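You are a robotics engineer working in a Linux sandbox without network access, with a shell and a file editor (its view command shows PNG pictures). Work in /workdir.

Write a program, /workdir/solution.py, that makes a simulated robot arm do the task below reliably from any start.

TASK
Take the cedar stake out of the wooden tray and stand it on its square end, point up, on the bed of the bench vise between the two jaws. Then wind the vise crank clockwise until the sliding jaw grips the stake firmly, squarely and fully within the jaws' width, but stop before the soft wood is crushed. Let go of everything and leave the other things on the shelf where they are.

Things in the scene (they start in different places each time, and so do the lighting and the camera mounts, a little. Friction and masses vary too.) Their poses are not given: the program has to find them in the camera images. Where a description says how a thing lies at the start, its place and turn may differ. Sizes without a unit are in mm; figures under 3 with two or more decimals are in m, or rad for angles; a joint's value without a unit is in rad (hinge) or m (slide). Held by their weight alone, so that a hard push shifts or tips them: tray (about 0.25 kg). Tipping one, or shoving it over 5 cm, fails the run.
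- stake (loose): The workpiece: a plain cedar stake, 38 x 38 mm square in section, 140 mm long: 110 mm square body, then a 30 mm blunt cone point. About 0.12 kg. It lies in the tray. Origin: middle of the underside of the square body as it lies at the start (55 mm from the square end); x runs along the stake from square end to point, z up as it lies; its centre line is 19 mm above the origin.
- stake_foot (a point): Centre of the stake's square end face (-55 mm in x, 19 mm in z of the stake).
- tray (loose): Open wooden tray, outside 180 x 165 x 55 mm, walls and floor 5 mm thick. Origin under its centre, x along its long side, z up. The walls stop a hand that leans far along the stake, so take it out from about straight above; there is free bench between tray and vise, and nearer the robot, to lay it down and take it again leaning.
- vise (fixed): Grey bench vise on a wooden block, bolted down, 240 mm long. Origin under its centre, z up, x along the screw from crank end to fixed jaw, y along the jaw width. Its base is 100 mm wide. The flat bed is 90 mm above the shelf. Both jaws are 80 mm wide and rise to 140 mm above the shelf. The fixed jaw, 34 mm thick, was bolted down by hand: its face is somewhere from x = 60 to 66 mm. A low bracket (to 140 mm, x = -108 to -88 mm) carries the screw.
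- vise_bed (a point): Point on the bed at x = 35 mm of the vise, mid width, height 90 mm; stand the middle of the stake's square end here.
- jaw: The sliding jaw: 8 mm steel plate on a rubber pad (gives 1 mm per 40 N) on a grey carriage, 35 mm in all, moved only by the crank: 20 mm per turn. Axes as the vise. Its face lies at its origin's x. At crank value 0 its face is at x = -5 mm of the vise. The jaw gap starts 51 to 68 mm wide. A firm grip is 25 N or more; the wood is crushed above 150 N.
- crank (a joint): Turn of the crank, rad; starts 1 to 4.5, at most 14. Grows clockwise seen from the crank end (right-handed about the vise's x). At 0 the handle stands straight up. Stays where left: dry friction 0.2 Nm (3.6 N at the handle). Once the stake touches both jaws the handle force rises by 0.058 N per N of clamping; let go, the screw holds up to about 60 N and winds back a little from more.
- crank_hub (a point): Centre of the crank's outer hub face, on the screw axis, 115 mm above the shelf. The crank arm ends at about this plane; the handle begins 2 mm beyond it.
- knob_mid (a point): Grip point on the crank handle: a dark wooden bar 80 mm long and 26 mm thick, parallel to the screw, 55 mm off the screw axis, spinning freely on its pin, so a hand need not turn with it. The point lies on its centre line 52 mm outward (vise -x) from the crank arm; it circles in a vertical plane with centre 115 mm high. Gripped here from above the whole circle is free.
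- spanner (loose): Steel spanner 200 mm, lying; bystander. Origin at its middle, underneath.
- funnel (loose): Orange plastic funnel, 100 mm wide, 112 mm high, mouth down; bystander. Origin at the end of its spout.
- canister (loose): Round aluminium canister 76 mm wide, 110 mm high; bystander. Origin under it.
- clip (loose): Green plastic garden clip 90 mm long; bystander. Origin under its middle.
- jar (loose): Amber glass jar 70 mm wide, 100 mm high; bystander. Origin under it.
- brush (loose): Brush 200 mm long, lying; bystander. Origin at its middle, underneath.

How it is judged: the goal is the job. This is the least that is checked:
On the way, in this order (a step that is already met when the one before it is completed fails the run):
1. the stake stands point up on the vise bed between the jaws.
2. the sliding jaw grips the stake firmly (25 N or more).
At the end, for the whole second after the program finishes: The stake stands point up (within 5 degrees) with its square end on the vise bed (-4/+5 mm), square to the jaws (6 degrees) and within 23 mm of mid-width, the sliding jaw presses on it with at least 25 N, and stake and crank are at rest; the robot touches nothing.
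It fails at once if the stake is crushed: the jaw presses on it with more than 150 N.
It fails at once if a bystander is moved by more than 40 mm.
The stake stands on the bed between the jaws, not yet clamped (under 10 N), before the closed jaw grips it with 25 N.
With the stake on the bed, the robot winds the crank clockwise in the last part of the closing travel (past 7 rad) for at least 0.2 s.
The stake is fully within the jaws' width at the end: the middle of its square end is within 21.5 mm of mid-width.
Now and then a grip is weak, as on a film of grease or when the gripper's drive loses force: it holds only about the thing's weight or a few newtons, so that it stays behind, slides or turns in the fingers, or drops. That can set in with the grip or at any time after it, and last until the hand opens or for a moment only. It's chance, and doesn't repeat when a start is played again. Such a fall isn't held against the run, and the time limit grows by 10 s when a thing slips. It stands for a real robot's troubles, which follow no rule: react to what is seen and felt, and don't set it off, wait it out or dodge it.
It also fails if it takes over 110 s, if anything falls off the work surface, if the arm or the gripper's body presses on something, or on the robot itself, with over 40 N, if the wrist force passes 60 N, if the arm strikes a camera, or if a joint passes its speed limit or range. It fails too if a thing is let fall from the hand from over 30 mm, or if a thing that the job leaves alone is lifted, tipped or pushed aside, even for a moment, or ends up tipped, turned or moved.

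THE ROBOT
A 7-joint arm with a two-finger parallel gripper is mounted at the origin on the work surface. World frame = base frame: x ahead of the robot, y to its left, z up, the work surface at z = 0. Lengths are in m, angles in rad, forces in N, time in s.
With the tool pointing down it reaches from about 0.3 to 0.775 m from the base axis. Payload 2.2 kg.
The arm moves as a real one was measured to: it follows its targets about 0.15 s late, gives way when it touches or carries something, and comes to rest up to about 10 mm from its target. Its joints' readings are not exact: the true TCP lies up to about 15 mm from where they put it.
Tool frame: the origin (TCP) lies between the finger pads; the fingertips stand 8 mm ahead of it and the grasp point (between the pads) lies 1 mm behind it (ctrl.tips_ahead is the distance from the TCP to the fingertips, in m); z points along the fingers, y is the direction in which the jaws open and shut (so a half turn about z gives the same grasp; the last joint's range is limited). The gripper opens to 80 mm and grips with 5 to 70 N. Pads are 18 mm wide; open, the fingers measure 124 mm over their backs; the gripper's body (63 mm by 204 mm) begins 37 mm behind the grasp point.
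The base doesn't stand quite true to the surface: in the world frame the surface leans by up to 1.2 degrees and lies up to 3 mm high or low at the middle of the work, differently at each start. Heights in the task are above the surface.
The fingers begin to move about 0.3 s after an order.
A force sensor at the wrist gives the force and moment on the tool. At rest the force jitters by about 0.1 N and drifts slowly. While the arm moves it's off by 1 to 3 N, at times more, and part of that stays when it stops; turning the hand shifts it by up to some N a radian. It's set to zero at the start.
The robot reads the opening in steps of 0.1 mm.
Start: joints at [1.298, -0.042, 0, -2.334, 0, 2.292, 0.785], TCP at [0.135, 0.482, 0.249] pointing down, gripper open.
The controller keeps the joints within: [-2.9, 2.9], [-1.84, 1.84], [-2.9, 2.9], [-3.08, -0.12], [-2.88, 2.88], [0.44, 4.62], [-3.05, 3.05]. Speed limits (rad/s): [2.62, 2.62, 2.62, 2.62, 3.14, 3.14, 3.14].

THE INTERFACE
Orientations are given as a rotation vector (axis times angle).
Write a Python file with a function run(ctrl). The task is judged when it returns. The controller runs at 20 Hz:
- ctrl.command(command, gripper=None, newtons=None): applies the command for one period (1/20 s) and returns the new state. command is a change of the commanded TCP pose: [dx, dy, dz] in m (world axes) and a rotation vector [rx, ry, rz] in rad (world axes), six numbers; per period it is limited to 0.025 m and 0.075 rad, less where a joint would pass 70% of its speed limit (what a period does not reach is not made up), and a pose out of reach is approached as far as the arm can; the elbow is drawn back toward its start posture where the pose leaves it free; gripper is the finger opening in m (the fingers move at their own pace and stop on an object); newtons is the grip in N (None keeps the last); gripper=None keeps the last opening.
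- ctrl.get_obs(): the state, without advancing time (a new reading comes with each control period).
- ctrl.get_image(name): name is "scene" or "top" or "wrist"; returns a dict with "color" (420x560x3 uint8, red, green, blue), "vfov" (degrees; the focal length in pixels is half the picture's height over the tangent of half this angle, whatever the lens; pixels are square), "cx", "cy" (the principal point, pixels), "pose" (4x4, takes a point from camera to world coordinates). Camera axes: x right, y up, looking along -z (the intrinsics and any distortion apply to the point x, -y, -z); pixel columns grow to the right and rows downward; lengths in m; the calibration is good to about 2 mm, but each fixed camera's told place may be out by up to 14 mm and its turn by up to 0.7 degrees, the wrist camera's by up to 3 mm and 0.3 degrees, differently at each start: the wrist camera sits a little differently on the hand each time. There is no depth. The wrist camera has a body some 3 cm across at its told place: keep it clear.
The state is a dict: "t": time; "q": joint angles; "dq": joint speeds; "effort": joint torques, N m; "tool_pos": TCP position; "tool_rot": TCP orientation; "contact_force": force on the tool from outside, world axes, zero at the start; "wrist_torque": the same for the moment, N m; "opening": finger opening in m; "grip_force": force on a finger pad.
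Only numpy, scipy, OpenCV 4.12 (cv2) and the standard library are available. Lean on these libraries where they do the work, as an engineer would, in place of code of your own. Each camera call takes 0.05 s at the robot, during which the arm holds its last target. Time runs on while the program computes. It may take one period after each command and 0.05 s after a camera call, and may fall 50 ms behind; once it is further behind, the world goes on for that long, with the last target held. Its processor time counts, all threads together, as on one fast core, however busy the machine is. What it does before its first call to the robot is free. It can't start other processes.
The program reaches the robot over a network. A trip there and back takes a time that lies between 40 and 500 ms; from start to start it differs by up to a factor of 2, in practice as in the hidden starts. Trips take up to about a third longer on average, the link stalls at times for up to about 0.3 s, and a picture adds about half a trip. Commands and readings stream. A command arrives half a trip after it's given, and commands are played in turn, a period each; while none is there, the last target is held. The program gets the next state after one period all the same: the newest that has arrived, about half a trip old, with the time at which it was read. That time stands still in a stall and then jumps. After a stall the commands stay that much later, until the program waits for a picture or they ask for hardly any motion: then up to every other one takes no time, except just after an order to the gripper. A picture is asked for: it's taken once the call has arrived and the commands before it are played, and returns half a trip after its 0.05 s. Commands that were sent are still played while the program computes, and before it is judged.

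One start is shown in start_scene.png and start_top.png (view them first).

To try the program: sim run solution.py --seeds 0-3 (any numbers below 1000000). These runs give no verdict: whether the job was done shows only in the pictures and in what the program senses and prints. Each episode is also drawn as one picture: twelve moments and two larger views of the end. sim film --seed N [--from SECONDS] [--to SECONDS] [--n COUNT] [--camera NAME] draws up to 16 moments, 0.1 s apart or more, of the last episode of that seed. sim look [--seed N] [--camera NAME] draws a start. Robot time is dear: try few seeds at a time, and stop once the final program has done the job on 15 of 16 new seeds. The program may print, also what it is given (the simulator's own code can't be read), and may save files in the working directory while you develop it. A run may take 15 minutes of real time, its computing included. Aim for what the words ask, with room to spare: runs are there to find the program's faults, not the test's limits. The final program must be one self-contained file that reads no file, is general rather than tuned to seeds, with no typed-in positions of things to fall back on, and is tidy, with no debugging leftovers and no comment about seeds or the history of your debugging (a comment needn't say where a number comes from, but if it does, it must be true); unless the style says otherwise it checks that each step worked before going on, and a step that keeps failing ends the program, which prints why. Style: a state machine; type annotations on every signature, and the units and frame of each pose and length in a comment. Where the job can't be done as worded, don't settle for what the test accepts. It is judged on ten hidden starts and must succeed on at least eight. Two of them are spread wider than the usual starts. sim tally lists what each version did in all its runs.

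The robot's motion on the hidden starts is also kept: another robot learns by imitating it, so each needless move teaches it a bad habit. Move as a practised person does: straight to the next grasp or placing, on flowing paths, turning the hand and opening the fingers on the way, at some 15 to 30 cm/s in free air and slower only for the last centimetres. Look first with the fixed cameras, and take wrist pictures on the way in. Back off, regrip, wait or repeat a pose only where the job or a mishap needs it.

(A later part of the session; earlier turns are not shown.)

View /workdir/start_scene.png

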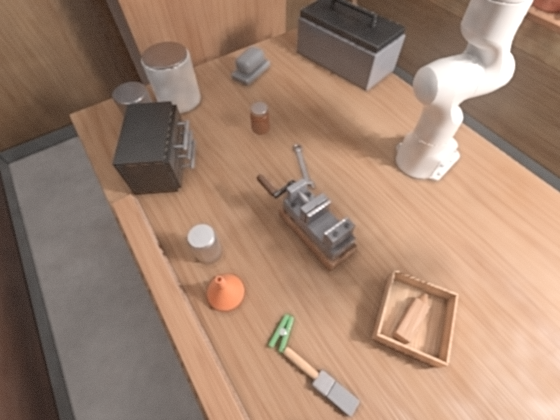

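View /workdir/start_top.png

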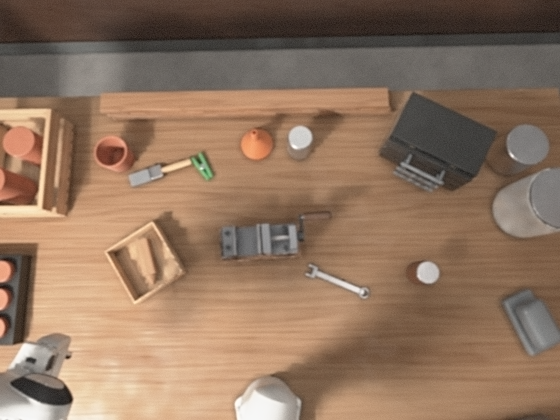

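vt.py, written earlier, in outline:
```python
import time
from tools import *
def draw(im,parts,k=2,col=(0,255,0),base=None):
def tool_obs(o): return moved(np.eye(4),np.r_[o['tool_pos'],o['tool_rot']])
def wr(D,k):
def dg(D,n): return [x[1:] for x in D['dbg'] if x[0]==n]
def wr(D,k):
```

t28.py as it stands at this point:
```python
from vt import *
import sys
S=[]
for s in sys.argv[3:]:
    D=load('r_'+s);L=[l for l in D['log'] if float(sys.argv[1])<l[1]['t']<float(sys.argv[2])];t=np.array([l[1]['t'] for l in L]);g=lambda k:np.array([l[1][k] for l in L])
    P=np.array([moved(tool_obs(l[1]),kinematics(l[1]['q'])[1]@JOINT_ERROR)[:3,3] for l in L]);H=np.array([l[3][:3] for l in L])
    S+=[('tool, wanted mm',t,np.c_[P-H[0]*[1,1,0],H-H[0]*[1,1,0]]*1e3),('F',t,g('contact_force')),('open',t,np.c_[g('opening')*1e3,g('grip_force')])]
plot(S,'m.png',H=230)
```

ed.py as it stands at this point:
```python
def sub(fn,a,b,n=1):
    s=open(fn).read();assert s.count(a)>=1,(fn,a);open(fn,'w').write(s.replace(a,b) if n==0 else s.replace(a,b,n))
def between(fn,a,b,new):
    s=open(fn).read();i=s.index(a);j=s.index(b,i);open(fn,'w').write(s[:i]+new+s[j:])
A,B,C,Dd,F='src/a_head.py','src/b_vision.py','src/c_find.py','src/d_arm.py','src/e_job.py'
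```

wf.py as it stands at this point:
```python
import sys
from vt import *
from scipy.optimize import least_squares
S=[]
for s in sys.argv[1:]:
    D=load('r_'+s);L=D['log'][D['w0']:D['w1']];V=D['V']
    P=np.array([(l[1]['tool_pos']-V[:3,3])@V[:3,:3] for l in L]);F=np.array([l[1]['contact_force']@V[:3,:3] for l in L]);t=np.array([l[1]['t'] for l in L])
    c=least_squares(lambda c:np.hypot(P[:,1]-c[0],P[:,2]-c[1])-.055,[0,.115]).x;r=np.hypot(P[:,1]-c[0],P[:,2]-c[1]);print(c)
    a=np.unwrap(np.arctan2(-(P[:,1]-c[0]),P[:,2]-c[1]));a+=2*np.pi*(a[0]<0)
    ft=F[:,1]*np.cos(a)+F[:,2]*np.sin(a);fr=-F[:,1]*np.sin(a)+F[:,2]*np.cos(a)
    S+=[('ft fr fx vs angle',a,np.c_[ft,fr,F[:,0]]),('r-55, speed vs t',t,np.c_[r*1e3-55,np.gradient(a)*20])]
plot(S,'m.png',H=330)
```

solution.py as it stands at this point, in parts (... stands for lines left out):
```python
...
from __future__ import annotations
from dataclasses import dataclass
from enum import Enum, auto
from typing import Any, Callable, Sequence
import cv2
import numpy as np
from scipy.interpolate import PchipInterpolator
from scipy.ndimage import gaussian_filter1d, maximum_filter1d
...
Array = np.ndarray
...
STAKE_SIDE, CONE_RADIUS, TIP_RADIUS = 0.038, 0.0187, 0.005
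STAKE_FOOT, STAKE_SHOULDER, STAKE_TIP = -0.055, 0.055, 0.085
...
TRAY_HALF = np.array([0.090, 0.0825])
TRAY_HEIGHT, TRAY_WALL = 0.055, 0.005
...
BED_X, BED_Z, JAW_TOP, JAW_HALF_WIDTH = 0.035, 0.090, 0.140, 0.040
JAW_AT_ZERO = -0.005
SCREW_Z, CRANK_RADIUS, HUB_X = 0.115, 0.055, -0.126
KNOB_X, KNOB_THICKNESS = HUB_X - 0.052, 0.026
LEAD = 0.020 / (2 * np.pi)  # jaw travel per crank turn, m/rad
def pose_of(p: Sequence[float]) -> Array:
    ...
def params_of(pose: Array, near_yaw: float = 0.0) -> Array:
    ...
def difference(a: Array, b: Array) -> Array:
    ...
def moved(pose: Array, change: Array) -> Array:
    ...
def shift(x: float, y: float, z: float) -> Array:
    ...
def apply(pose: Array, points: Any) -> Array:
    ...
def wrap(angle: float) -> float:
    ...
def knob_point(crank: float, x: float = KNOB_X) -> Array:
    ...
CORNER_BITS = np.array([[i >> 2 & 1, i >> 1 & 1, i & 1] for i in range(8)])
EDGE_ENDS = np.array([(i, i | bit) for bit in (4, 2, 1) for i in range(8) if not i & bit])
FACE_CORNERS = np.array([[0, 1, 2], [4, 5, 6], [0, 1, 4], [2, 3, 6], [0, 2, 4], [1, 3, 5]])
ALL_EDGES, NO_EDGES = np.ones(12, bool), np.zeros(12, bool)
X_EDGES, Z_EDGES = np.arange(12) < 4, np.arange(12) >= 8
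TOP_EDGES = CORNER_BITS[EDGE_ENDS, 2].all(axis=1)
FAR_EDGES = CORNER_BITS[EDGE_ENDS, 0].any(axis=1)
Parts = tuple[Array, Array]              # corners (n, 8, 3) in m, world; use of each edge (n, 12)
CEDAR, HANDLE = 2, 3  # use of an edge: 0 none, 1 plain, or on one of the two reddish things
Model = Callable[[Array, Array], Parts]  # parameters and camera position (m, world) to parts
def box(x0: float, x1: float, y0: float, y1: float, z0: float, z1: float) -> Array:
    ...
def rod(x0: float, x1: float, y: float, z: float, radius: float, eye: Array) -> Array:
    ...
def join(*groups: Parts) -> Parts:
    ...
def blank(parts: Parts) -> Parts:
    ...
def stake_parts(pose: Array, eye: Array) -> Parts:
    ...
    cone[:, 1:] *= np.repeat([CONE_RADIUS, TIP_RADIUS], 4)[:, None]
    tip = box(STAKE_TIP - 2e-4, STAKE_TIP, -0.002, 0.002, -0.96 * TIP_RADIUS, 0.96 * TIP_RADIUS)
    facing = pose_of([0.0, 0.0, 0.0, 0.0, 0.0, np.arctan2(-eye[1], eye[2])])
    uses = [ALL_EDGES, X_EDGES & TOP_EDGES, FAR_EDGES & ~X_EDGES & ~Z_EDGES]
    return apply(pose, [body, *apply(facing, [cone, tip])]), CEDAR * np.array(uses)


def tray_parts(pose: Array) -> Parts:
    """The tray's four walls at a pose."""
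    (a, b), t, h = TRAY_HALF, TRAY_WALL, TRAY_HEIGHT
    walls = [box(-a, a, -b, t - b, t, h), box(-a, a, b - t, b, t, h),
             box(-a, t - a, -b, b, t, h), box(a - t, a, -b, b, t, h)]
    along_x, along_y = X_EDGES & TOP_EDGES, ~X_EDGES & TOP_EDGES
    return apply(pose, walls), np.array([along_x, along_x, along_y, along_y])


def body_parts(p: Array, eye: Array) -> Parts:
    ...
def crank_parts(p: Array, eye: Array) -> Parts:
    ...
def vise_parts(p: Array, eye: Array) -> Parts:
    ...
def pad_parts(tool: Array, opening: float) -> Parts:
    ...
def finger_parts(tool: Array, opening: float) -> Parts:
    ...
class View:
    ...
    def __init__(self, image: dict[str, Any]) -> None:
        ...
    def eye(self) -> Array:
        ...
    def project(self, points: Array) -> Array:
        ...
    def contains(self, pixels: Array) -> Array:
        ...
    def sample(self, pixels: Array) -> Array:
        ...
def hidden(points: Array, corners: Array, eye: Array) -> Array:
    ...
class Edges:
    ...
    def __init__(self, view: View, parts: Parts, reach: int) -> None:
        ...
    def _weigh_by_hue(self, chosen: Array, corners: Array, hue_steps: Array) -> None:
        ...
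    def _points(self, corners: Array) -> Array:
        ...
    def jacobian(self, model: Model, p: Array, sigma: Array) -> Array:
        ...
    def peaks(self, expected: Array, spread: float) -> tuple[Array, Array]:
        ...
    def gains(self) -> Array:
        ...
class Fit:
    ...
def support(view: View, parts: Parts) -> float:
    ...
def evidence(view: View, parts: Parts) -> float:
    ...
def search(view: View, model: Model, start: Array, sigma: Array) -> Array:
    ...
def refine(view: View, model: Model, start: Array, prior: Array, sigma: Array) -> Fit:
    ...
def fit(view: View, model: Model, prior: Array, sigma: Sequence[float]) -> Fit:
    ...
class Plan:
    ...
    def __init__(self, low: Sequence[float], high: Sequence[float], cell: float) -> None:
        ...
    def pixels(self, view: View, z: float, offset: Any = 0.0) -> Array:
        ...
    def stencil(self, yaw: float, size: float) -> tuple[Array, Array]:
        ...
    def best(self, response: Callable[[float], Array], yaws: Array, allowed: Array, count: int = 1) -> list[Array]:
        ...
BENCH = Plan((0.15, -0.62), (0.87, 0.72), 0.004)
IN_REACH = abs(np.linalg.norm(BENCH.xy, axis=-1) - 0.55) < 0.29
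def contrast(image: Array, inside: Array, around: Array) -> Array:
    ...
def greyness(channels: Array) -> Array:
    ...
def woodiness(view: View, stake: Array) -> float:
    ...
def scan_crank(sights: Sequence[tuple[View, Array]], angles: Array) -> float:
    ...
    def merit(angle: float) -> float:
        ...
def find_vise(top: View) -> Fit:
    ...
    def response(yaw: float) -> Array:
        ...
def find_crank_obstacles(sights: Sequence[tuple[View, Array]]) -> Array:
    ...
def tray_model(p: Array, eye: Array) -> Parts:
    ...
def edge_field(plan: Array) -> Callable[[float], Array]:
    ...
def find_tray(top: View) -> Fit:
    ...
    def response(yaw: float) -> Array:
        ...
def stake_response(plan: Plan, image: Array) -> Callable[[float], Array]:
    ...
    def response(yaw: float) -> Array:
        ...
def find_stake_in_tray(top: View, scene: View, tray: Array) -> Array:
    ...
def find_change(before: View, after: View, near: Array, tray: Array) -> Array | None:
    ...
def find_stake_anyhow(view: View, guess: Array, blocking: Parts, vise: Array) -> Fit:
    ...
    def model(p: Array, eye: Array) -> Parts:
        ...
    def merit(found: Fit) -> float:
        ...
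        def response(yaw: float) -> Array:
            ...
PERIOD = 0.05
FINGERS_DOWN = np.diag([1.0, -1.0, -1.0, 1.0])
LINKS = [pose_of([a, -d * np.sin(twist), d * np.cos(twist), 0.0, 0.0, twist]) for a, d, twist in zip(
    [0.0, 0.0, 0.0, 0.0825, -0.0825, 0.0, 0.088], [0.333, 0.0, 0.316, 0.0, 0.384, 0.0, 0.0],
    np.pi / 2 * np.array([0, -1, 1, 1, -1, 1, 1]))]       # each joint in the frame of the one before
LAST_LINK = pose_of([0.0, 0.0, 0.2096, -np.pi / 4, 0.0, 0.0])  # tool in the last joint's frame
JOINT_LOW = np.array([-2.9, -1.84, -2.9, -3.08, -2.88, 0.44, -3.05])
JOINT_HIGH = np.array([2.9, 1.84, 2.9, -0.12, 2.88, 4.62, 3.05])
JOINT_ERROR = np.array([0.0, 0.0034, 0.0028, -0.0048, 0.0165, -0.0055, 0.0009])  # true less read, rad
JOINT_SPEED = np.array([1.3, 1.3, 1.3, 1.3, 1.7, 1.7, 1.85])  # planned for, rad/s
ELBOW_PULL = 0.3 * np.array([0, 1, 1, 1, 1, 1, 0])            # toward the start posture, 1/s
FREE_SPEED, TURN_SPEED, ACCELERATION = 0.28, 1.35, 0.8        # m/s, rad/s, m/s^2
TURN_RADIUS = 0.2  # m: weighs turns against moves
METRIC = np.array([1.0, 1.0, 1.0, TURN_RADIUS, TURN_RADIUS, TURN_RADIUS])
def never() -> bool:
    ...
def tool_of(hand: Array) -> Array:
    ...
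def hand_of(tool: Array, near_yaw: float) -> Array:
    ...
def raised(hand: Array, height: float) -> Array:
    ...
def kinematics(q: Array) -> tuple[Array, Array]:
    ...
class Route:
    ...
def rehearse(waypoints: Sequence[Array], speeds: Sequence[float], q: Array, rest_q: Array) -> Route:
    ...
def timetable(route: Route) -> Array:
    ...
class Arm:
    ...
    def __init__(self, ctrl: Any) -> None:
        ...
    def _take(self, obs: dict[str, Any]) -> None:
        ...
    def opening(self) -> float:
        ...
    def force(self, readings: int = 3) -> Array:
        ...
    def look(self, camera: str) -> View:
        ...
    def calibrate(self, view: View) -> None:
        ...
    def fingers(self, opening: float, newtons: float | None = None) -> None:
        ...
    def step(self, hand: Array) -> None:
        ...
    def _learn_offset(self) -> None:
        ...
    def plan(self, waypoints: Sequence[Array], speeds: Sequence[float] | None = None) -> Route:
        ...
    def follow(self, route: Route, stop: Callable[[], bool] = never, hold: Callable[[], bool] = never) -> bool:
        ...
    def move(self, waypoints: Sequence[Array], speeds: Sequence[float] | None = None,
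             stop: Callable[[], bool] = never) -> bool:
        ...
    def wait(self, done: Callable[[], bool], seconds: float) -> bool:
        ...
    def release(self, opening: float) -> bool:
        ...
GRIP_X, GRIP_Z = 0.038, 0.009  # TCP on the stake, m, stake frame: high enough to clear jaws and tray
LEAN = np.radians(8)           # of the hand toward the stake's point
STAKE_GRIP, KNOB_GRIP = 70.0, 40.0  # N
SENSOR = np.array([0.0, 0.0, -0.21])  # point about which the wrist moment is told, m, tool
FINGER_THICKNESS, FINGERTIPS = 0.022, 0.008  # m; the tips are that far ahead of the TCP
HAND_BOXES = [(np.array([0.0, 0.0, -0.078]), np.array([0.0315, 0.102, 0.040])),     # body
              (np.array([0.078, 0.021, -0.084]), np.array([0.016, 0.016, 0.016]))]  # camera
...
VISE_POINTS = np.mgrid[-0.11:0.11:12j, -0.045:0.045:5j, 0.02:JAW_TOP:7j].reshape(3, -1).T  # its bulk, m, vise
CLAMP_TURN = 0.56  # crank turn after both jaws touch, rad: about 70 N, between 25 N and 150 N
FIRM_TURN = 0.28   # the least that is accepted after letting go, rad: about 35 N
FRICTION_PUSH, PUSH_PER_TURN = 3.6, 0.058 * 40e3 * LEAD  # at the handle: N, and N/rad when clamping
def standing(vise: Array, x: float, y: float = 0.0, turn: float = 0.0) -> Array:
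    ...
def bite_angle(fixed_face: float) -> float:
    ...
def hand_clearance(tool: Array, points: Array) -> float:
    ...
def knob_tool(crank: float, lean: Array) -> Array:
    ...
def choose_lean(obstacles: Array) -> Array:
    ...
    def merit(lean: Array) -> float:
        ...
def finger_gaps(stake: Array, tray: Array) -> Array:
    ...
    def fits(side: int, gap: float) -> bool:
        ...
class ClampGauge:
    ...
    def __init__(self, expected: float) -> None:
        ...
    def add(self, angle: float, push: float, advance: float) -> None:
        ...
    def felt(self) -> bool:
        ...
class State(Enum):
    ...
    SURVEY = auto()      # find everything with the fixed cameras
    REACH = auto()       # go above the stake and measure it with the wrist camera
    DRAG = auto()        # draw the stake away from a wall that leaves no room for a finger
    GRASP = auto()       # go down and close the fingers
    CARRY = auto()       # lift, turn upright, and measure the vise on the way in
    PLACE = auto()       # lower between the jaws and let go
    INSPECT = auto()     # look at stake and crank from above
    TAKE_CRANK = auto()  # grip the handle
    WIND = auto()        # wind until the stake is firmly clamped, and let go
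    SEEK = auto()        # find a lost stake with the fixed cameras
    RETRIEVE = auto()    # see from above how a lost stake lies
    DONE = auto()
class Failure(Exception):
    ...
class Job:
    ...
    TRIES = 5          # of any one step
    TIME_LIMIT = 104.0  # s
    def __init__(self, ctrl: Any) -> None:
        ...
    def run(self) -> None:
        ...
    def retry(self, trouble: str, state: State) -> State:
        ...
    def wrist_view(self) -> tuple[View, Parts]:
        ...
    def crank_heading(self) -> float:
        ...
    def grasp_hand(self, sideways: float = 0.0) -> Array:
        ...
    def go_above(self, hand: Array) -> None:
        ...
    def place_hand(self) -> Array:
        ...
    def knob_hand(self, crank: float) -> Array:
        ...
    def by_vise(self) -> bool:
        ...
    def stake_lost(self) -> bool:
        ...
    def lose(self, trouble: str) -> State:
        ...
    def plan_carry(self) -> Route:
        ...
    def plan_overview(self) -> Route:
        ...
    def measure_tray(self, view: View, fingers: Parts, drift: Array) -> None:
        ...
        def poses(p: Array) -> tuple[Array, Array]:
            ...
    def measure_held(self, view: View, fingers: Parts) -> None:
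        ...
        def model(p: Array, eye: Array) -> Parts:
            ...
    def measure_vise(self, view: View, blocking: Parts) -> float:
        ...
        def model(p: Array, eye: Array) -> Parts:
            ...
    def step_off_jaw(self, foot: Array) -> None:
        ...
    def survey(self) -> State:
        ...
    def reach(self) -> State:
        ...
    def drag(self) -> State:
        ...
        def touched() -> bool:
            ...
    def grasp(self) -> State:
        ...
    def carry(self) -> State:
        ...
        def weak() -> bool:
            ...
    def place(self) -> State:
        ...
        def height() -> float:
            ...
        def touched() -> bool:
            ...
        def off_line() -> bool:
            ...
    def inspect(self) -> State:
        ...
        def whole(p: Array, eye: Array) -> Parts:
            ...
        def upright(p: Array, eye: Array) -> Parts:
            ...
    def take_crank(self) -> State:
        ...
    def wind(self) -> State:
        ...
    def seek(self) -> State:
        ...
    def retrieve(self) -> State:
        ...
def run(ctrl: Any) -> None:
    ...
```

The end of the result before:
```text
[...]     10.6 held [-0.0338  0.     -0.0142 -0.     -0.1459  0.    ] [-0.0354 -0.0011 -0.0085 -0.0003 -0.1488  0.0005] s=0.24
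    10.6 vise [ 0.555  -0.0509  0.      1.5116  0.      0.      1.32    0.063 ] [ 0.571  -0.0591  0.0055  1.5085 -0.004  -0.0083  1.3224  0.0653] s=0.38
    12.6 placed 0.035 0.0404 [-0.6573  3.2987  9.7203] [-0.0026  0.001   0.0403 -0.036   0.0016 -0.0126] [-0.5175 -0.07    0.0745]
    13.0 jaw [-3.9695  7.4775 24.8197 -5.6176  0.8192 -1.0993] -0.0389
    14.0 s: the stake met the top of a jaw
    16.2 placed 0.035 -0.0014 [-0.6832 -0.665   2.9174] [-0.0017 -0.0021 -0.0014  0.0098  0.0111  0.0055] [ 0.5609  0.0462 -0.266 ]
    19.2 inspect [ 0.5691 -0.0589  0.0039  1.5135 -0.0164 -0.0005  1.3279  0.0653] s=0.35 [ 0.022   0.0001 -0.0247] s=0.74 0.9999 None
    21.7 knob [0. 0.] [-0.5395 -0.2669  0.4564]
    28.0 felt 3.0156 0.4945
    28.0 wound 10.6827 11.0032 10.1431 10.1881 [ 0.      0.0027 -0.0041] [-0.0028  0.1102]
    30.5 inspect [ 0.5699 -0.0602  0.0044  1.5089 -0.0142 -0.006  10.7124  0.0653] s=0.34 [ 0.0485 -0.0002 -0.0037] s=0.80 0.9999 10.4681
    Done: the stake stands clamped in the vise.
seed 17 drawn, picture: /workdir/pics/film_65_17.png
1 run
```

```bash
cd /workdir && cat > t32.py <<'E'
from vt import *
import sys
O=[]
for s in (sys.argv[1:] or [0,1,2,3,4,5,6,7,8,9,10,11,15,16,12,17]):
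    D=load(f'r_{s}');W=[x for x in D['im'] if x[1]=='wrist'];k=[i for i,w in enumerate(W) if .036<w[3]['opening']<.04][0]
    if not dg(D,'pads'):
        im,v,tool,fp=wr(D,1);D['dbg'].append(('pads',(fit(v,lambda p,e:pad_parts(tool@shift(*-p),W[1][3]['opening']),np.zeros(3),[.0012,.0015,.0008]).p,0)))
    im,v,tool,fp=wr(D,k);h0=dg(D,'held')[0][0]
    m=lambda p,e:join(stake_parts(tool@FINGERS_DOWN@pose_of(p),e),fp)
    t=time.time();f0=fit(v,m,h0,[0.003, 0.0008, 0.004, 0.002, 0.008, 0.002])
    R=[fit(v,m,params_of(pose_of([0,0,0,0,-a,0])@pose_of(h0)),[.003,.0008,.003,.002,.04,.002]) for a in np.radians([0,5,10,16,23,31,40])]
    d=lambda f:'%5.1f(%4.1f,%4.1f) %.2f %4.1f|'%(np.degrees(f.p[4]-h0[4]),*((np.linalg.inv(pose_of(f.p))[[0,2],3]-np.linalg.inv(pose_of(h0))[[0,2],3])*1e3),f.score,evidence(v,m(f.p,v.eye)))
    R=sorted(R,key=lambda f:-f.score);print('%2s'%s,d(f0),'|',*map(d,R[:4]),round(time.time()-t,2))
    if int(s) in (8,16,12,17) or len(sys.argv)>1:O.append(draw(im,m(R[0].p,v.eye),2)[330:,80:680])
cv2.imwrite('m2.png',grid(O,4))
E
python3 t32.py; python3 t28.py 13 26 16
```

View /workdir/m2.png

View /workdir/m.png

```text
 0  -0.0(-1.7, 0.2) 0.25  7.1| |  -6.1(-2.2, 2.4) 0.29  9.7|  -4.3(-2.2, 1.7) 0.28  9.3|  -0.2(-1.8, 0.2) 0.25  7.0| -11.6(-0.8, 5.3) 0.23  6.5| 0.09
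 1   0.0( 0.3, 0.5) 0.22  5.6| |  -6.8( 0.5, 3.0) 0.24  6.9|  -3.3( 0.6, 1.9) 0.23  6.1| -11.6( 1.1, 5.6) 0.23  6.3|  -1.6( 0.3, 1.1) 0.23  5.9| 0.08
 2  -0.1(-2.1,-1.3) 0.33 11.4| |  -1.7(-2.2,-0.6) 0.33 11.4|  -3.3(-2.3,-0.0) 0.32 11.4|  -4.6(-2.3, 0.6) 0.32 11.3| -11.5(-0.7, 4.4) 0.26  8.2| 0.09
 3   0.1(-0.7,-0.9) 0.37 12.9| | -40.5(-1.8,-2.4) 0.38 11.1|  -7.9( 0.4, 3.0) 0.38 13.8|   1.1(-0.6,-1.3) 0.38 12.9|  -3.8(-0.8, 0.6) 0.37 13.1| 0.09
 4   0.0( 1.6,-1.8) 0.22  6.1| |  -8.9(-3.4,-0.8) 0.22  6.5|  -4.6(-3.6,-3.4) 0.21  5.9|  -2.3( 1.8,-0.5) 0.20  5.0| -12.0(-3.0, 1.1) 0.20  5.3| 0.09
 5  -0.3( 0.4,-7.1) 0.37 13.5| |  -1.9( 0.6,-6.2) 0.36 12.8|  -4.0( 0.4,-5.4) 0.35 12.4|  -8.6( 0.1,-3.4) 0.34 12.8| -30.6( 0.7,-1.7) 0.30  7.4| 0.09
 6   0.1( 0.0, 0.6) 0.24  6.6| |   1.0( 0.1, 0.2) 0.24  6.7|  -1.1( 0.1, 1.0) 0.23  6.4|  -5.4( 0.6, 2.2) 0.21  5.6| -11.1( 1.8, 6.5) 0.20  4.7| 0.09
 7  -0.1( 0.5, 0.1) 0.17  3.5| |  -4.1( 0.5, 0.7) 0.18  3.8|  -0.6( 0.8, 0.4) 0.17  3.5|  -7.9( 0.2, 3.0) 0.17  3.2| -39.0(-3.0,-1.7) 0.14  1.8| 0.08
 8  -0.1( 0.4,-0.0) 0.21  4.9| |  -7.3( 0.6, 2.7) 0.23  6.2|  -0.6( 0.5, 0.2) 0.21  4.9|  -3.6( 0.5, 1.3) 0.20  4.9| -12.8( 3.1, 5.6) 0.20  4.6| 0.08
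 9  -0.1(-1.1,-5.1) 0.27  9.0| |  -2.5(-1.4,-4.2) 0.28  9.1|  -5.7(-2.0,-3.3) 0.27  9.0|  -8.9(-1.9,-0.5) 0.21  6.0| -40.6(-4.6,-0.5) 0.20  4.7| 0.09
10  -0.1(-0.2,-0.7) 0.23  6.2| |   1.9( 0.8,-0.9) 0.25  7.4|  -2.1( 0.1, 0.5) 0.24  6.8| -11.3( 1.3, 4.9) 0.23  6.9|  -7.6( 0.3, 3.0) 0.20  5.0| 0.08
11  -0.1(-0.2,-3.5) 0.39 14.3| |  -0.5( 0.1,-3.1) 0.39 14.4| -38.3(-3.0,-3.7) 0.38 11.8|  -4.8(-1.1,-1.9) 0.37 13.9|  -8.0(-0.1, 0.2) 0.36 13.3| 0.09
15   0.1(-0.5, 0.5) 0.20  4.5| | -17.3( 3.6, 8.5) 0.21  5.8| -28.8( 8.1, 0.1) 0.20  3.4| -12.7( 2.0, 5.9) 0.20  4.9|  -4.5(-0.0, 0.9) 0.19  4.3| 0.08
16  -0.0( 0.8,-0.1) 0.17  3.3| |  -6.8( 0.7, 2.4) 0.20  4.8| -13.1( 1.2, 4.6) 0.19  4.7|  -3.5( 0.8, 1.1) 0.17  3.3|   0.2( 1.2, 0.1) 0.17  3.2| 0.09
12  -0.2( 1.2,-7.7) 0.37  9.7| |  -9.4(-0.4,-4.1) 0.45 19.1| -11.2(-0.2,-3.3) 0.43 17.2|  -7.2(-0.3,-4.9) 0.43 17.0|  -4.6(-0.4,-6.2) 0.40 15.8| 0.09
17  -0.2( 0.9,-6.0) 0.24  7.1| |  -8.7(-0.6,-2.6) 0.33 12.2|  -9.7(-0.5,-2.1) 0.32 11.5|  -6.0(-0.1,-3.6) 0.31 11.3| -14.3(-0.9,-0.2) 0.28  9.6| 0.09
```

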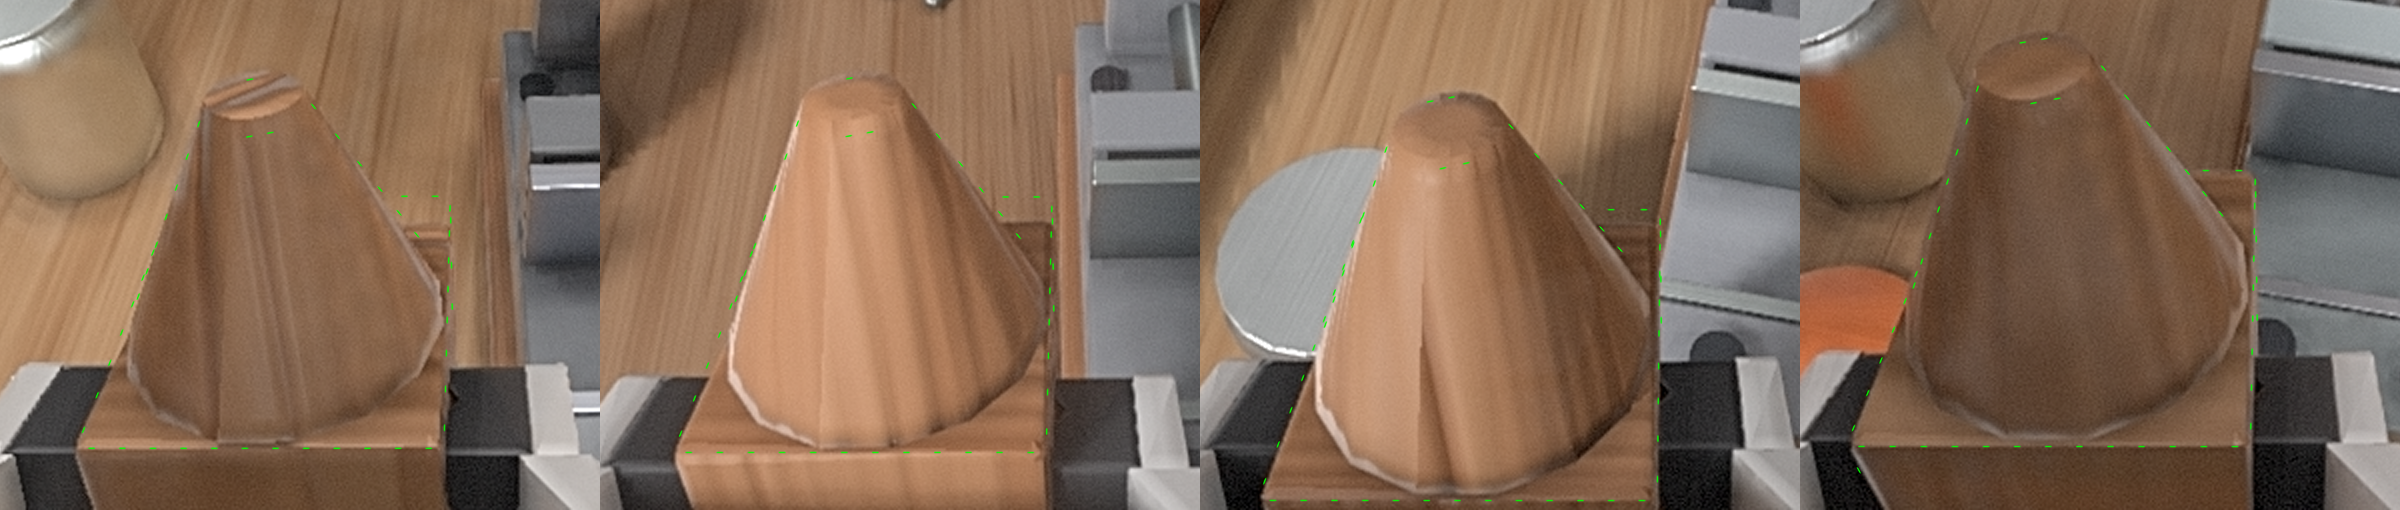

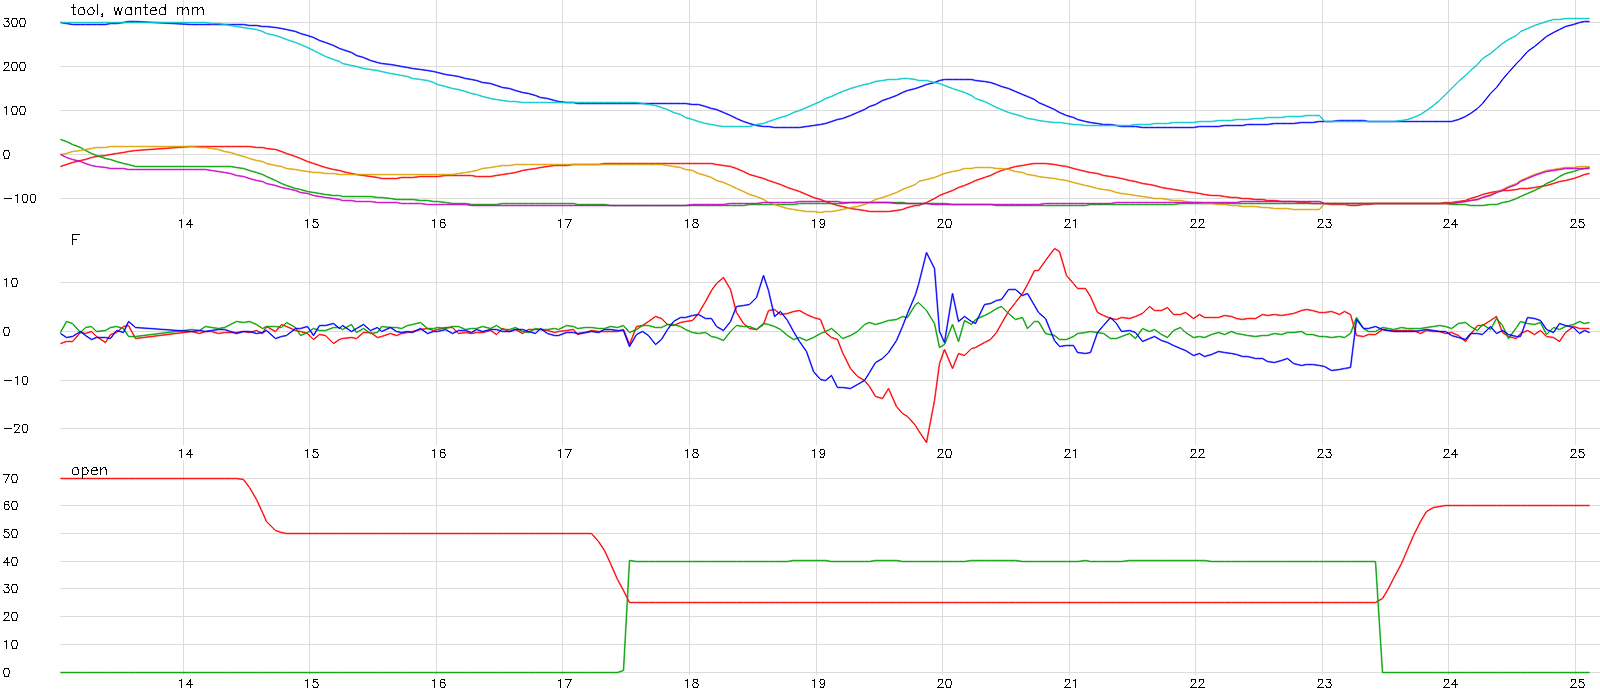

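```bash
cd /workdir && python3 - <<'E'
from ed import *
sub(B,'def tray_parts','''def held_parts(pose: Array, eye: Array) -> Parts:
    """The stake seen from its point; the short cross edges tell its pitch, so they count several times."""
    corners, used = stake_parts(pose, eye)
    copies = [0, 1, 2, 0, 0, 0, 2, 2]
    cross = np.where(np.arange(len(copies))[:, None] < 3, ALL_EDGES, ~X_EDGES & ~Z_EDGES)
    return corners[copies], used[copies] * cross


def tray_parts''')
E
sed -i 's/join(stake_parts(tool/join(held_parts(tool/' t32.py; python3 t32.py; python3 wf.py 16 12 11
```

View /workdir/m.png

```text
 0   0.0(-1.9, 0.0) 0.24 13.4| |  -2.5(-2.5, 0.7) 0.26 15.6|  -5.5(-2.6, 1.9) 0.26 15.3|   0.0(-1.9,-0.0) 0.25 13.4|  -9.8(-1.7, 4.2) 0.23 12.6| 0.14
 1   0.2( 0.0, 0.1) 0.17  7.0| | -11.6( 1.9, 6.9) 0.18  7.5| -20.5( 4.4,-0.3) 0.17  3.4|   2.3(-0.5, 0.3) 0.17  6.2|  -0.9(-0.3, 1.8) 0.16  5.9| 0.13
 2   0.2(-2.2,-1.5) 0.26 16.0| |   1.4(-2.0,-2.0) 0.28 17.0|  -7.1(-1.8, 2.1) 0.25 15.2|  -2.7(-2.1,-0.1) 0.25 14.6| -10.4(-1.4, 3.7) 0.25 14.7| 0.13
 3   0.7(-0.5,-1.1) 0.30 18.5| |   1.3(-0.6,-1.4) 0.30 18.7|   1.1(-0.5,-1.3) 0.29 18.5|  -8.3( 0.5, 3.1) 0.28 17.5| -22.6( 3.9,-1.5) 0.27  9.6| 0.13
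 4   0.3( 1.9,-1.8) 0.18  8.3| |   1.0( 1.8,-2.2) 0.19  8.5|  -5.4( 0.2,-0.1) 0.17  7.2|  -3.8( 0.4,-0.8) 0.16  6.2| -12.7( 1.7, 4.0) 0.16  6.0| 0.14
 5  -0.1(-0.2,-7.8) 0.24 14.9| |  -1.0( 0.5,-6.8) 0.22 12.3|  -1.4( 0.7,-6.4) 0.22 12.3|  -7.9(-0.1,-3.8) 0.22 12.9| -15.0( 1.1,-0.4) 0.20  9.5| 0.14
 6   0.1( 0.0, 0.7) 0.16  6.1| |   1.4(-0.0, 0.0) 0.17  6.7|  -0.9(-0.0, 1.1) 0.16  5.4|  -7.0( 0.6, 4.4) 0.15  4.6| -11.1( 1.8, 6.7) 0.14  4.3| 0.14
 7   0.2(-0.4,-0.8) 0.17  6.6| |   0.4(-0.4,-0.8) 0.17  6.4| -11.9(-2.0, 2.5) 0.16  6.4|  -0.8(-0.9,-1.6) 0.16  6.2|  -8.2(-0.5, 2.7) 0.15  5.0| 0.13
 8  -0.1( 0.3,-0.2) 0.18  7.5| |  -6.6( 0.5, 2.4) 0.19  8.9|   2.1(-0.1,-1.4) 0.18  7.5|  -2.1( 0.4, 0.7) 0.18  7.6| -12.8( 3.3, 5.8) 0.17  6.6| 0.13
 9   0.0(-1.4,-6.0) 0.19  9.2| |   0.1(-1.4,-5.9) 0.18  8.7|  -8.1(-1.6,-0.4) 0.15  4.7| -22.8(-2.1,-6.7) 0.15  2.9| -11.5(-1.9, 1.0) 0.15  4.8| 0.14
10   0.2( 0.8,-0.0) 0.21 10.9| |   2.3( 0.8,-1.1) 0.23 12.8| -11.2( 1.1, 4.8) 0.22 11.5|  -1.5( 0.8, 0.8) 0.21 10.7|  -7.5( 1.4, 3.6) 0.19  8.6| 0.13
11   0.3( 0.1,-3.5) 0.27 16.8| |   0.9( 0.1,-3.8) 0.27 16.9|  -8.5(-0.1, 0.5) 0.26 15.7|  -4.2(-1.2,-2.2) 0.25 15.2| -23.1( 4.0,-2.9) 0.25  9.2| 0.14
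15  -0.1(-0.1,-0.8) 0.17  6.5| |   0.9(-1.6,-2.4) 0.17  6.5|  -5.9( 0.4, 1.8) 0.16  5.5|  -4.6( 0.1, 1.1) 0.15  4.9| -12.5( 1.9, 6.5) 0.13  2.7| 0.13
16   0.3( 0.9,-0.2) 0.16  5.9| | -12.4( 0.5, 4.0) 0.17  6.6|  -7.4( 0.6, 2.5) 0.16  6.0|   0.7( 0.7,-0.5) 0.16  5.8|  -3.1(-1.1,-0.3) 0.15  5.2| 0.13
12  -0.2( 0.9,-8.0) 0.30  9.5| |  -9.3(-0.4,-4.1) 0.30 21.2|  -4.5(-0.4,-6.2) 0.29 19.9|  -4.8(-0.2,-5.9) 0.29 19.8| -11.0(-0.3,-3.4) 0.28 18.8| 0.14
17  -0.1( 1.6,-5.4) 0.23 12.9| |  -8.6(-1.3,-3.1) 0.28 19.2|  -8.4(-1.2,-3.1) 0.28 19.1|  -6.3(-0.3,-3.6) 0.27 17.7| -13.8(-0.9,-0.5) 0.23 14.5| 0.14
[-0.0061  0.1136]
[-0.0039  0.1205]
[-0.0062  0.1183]
```

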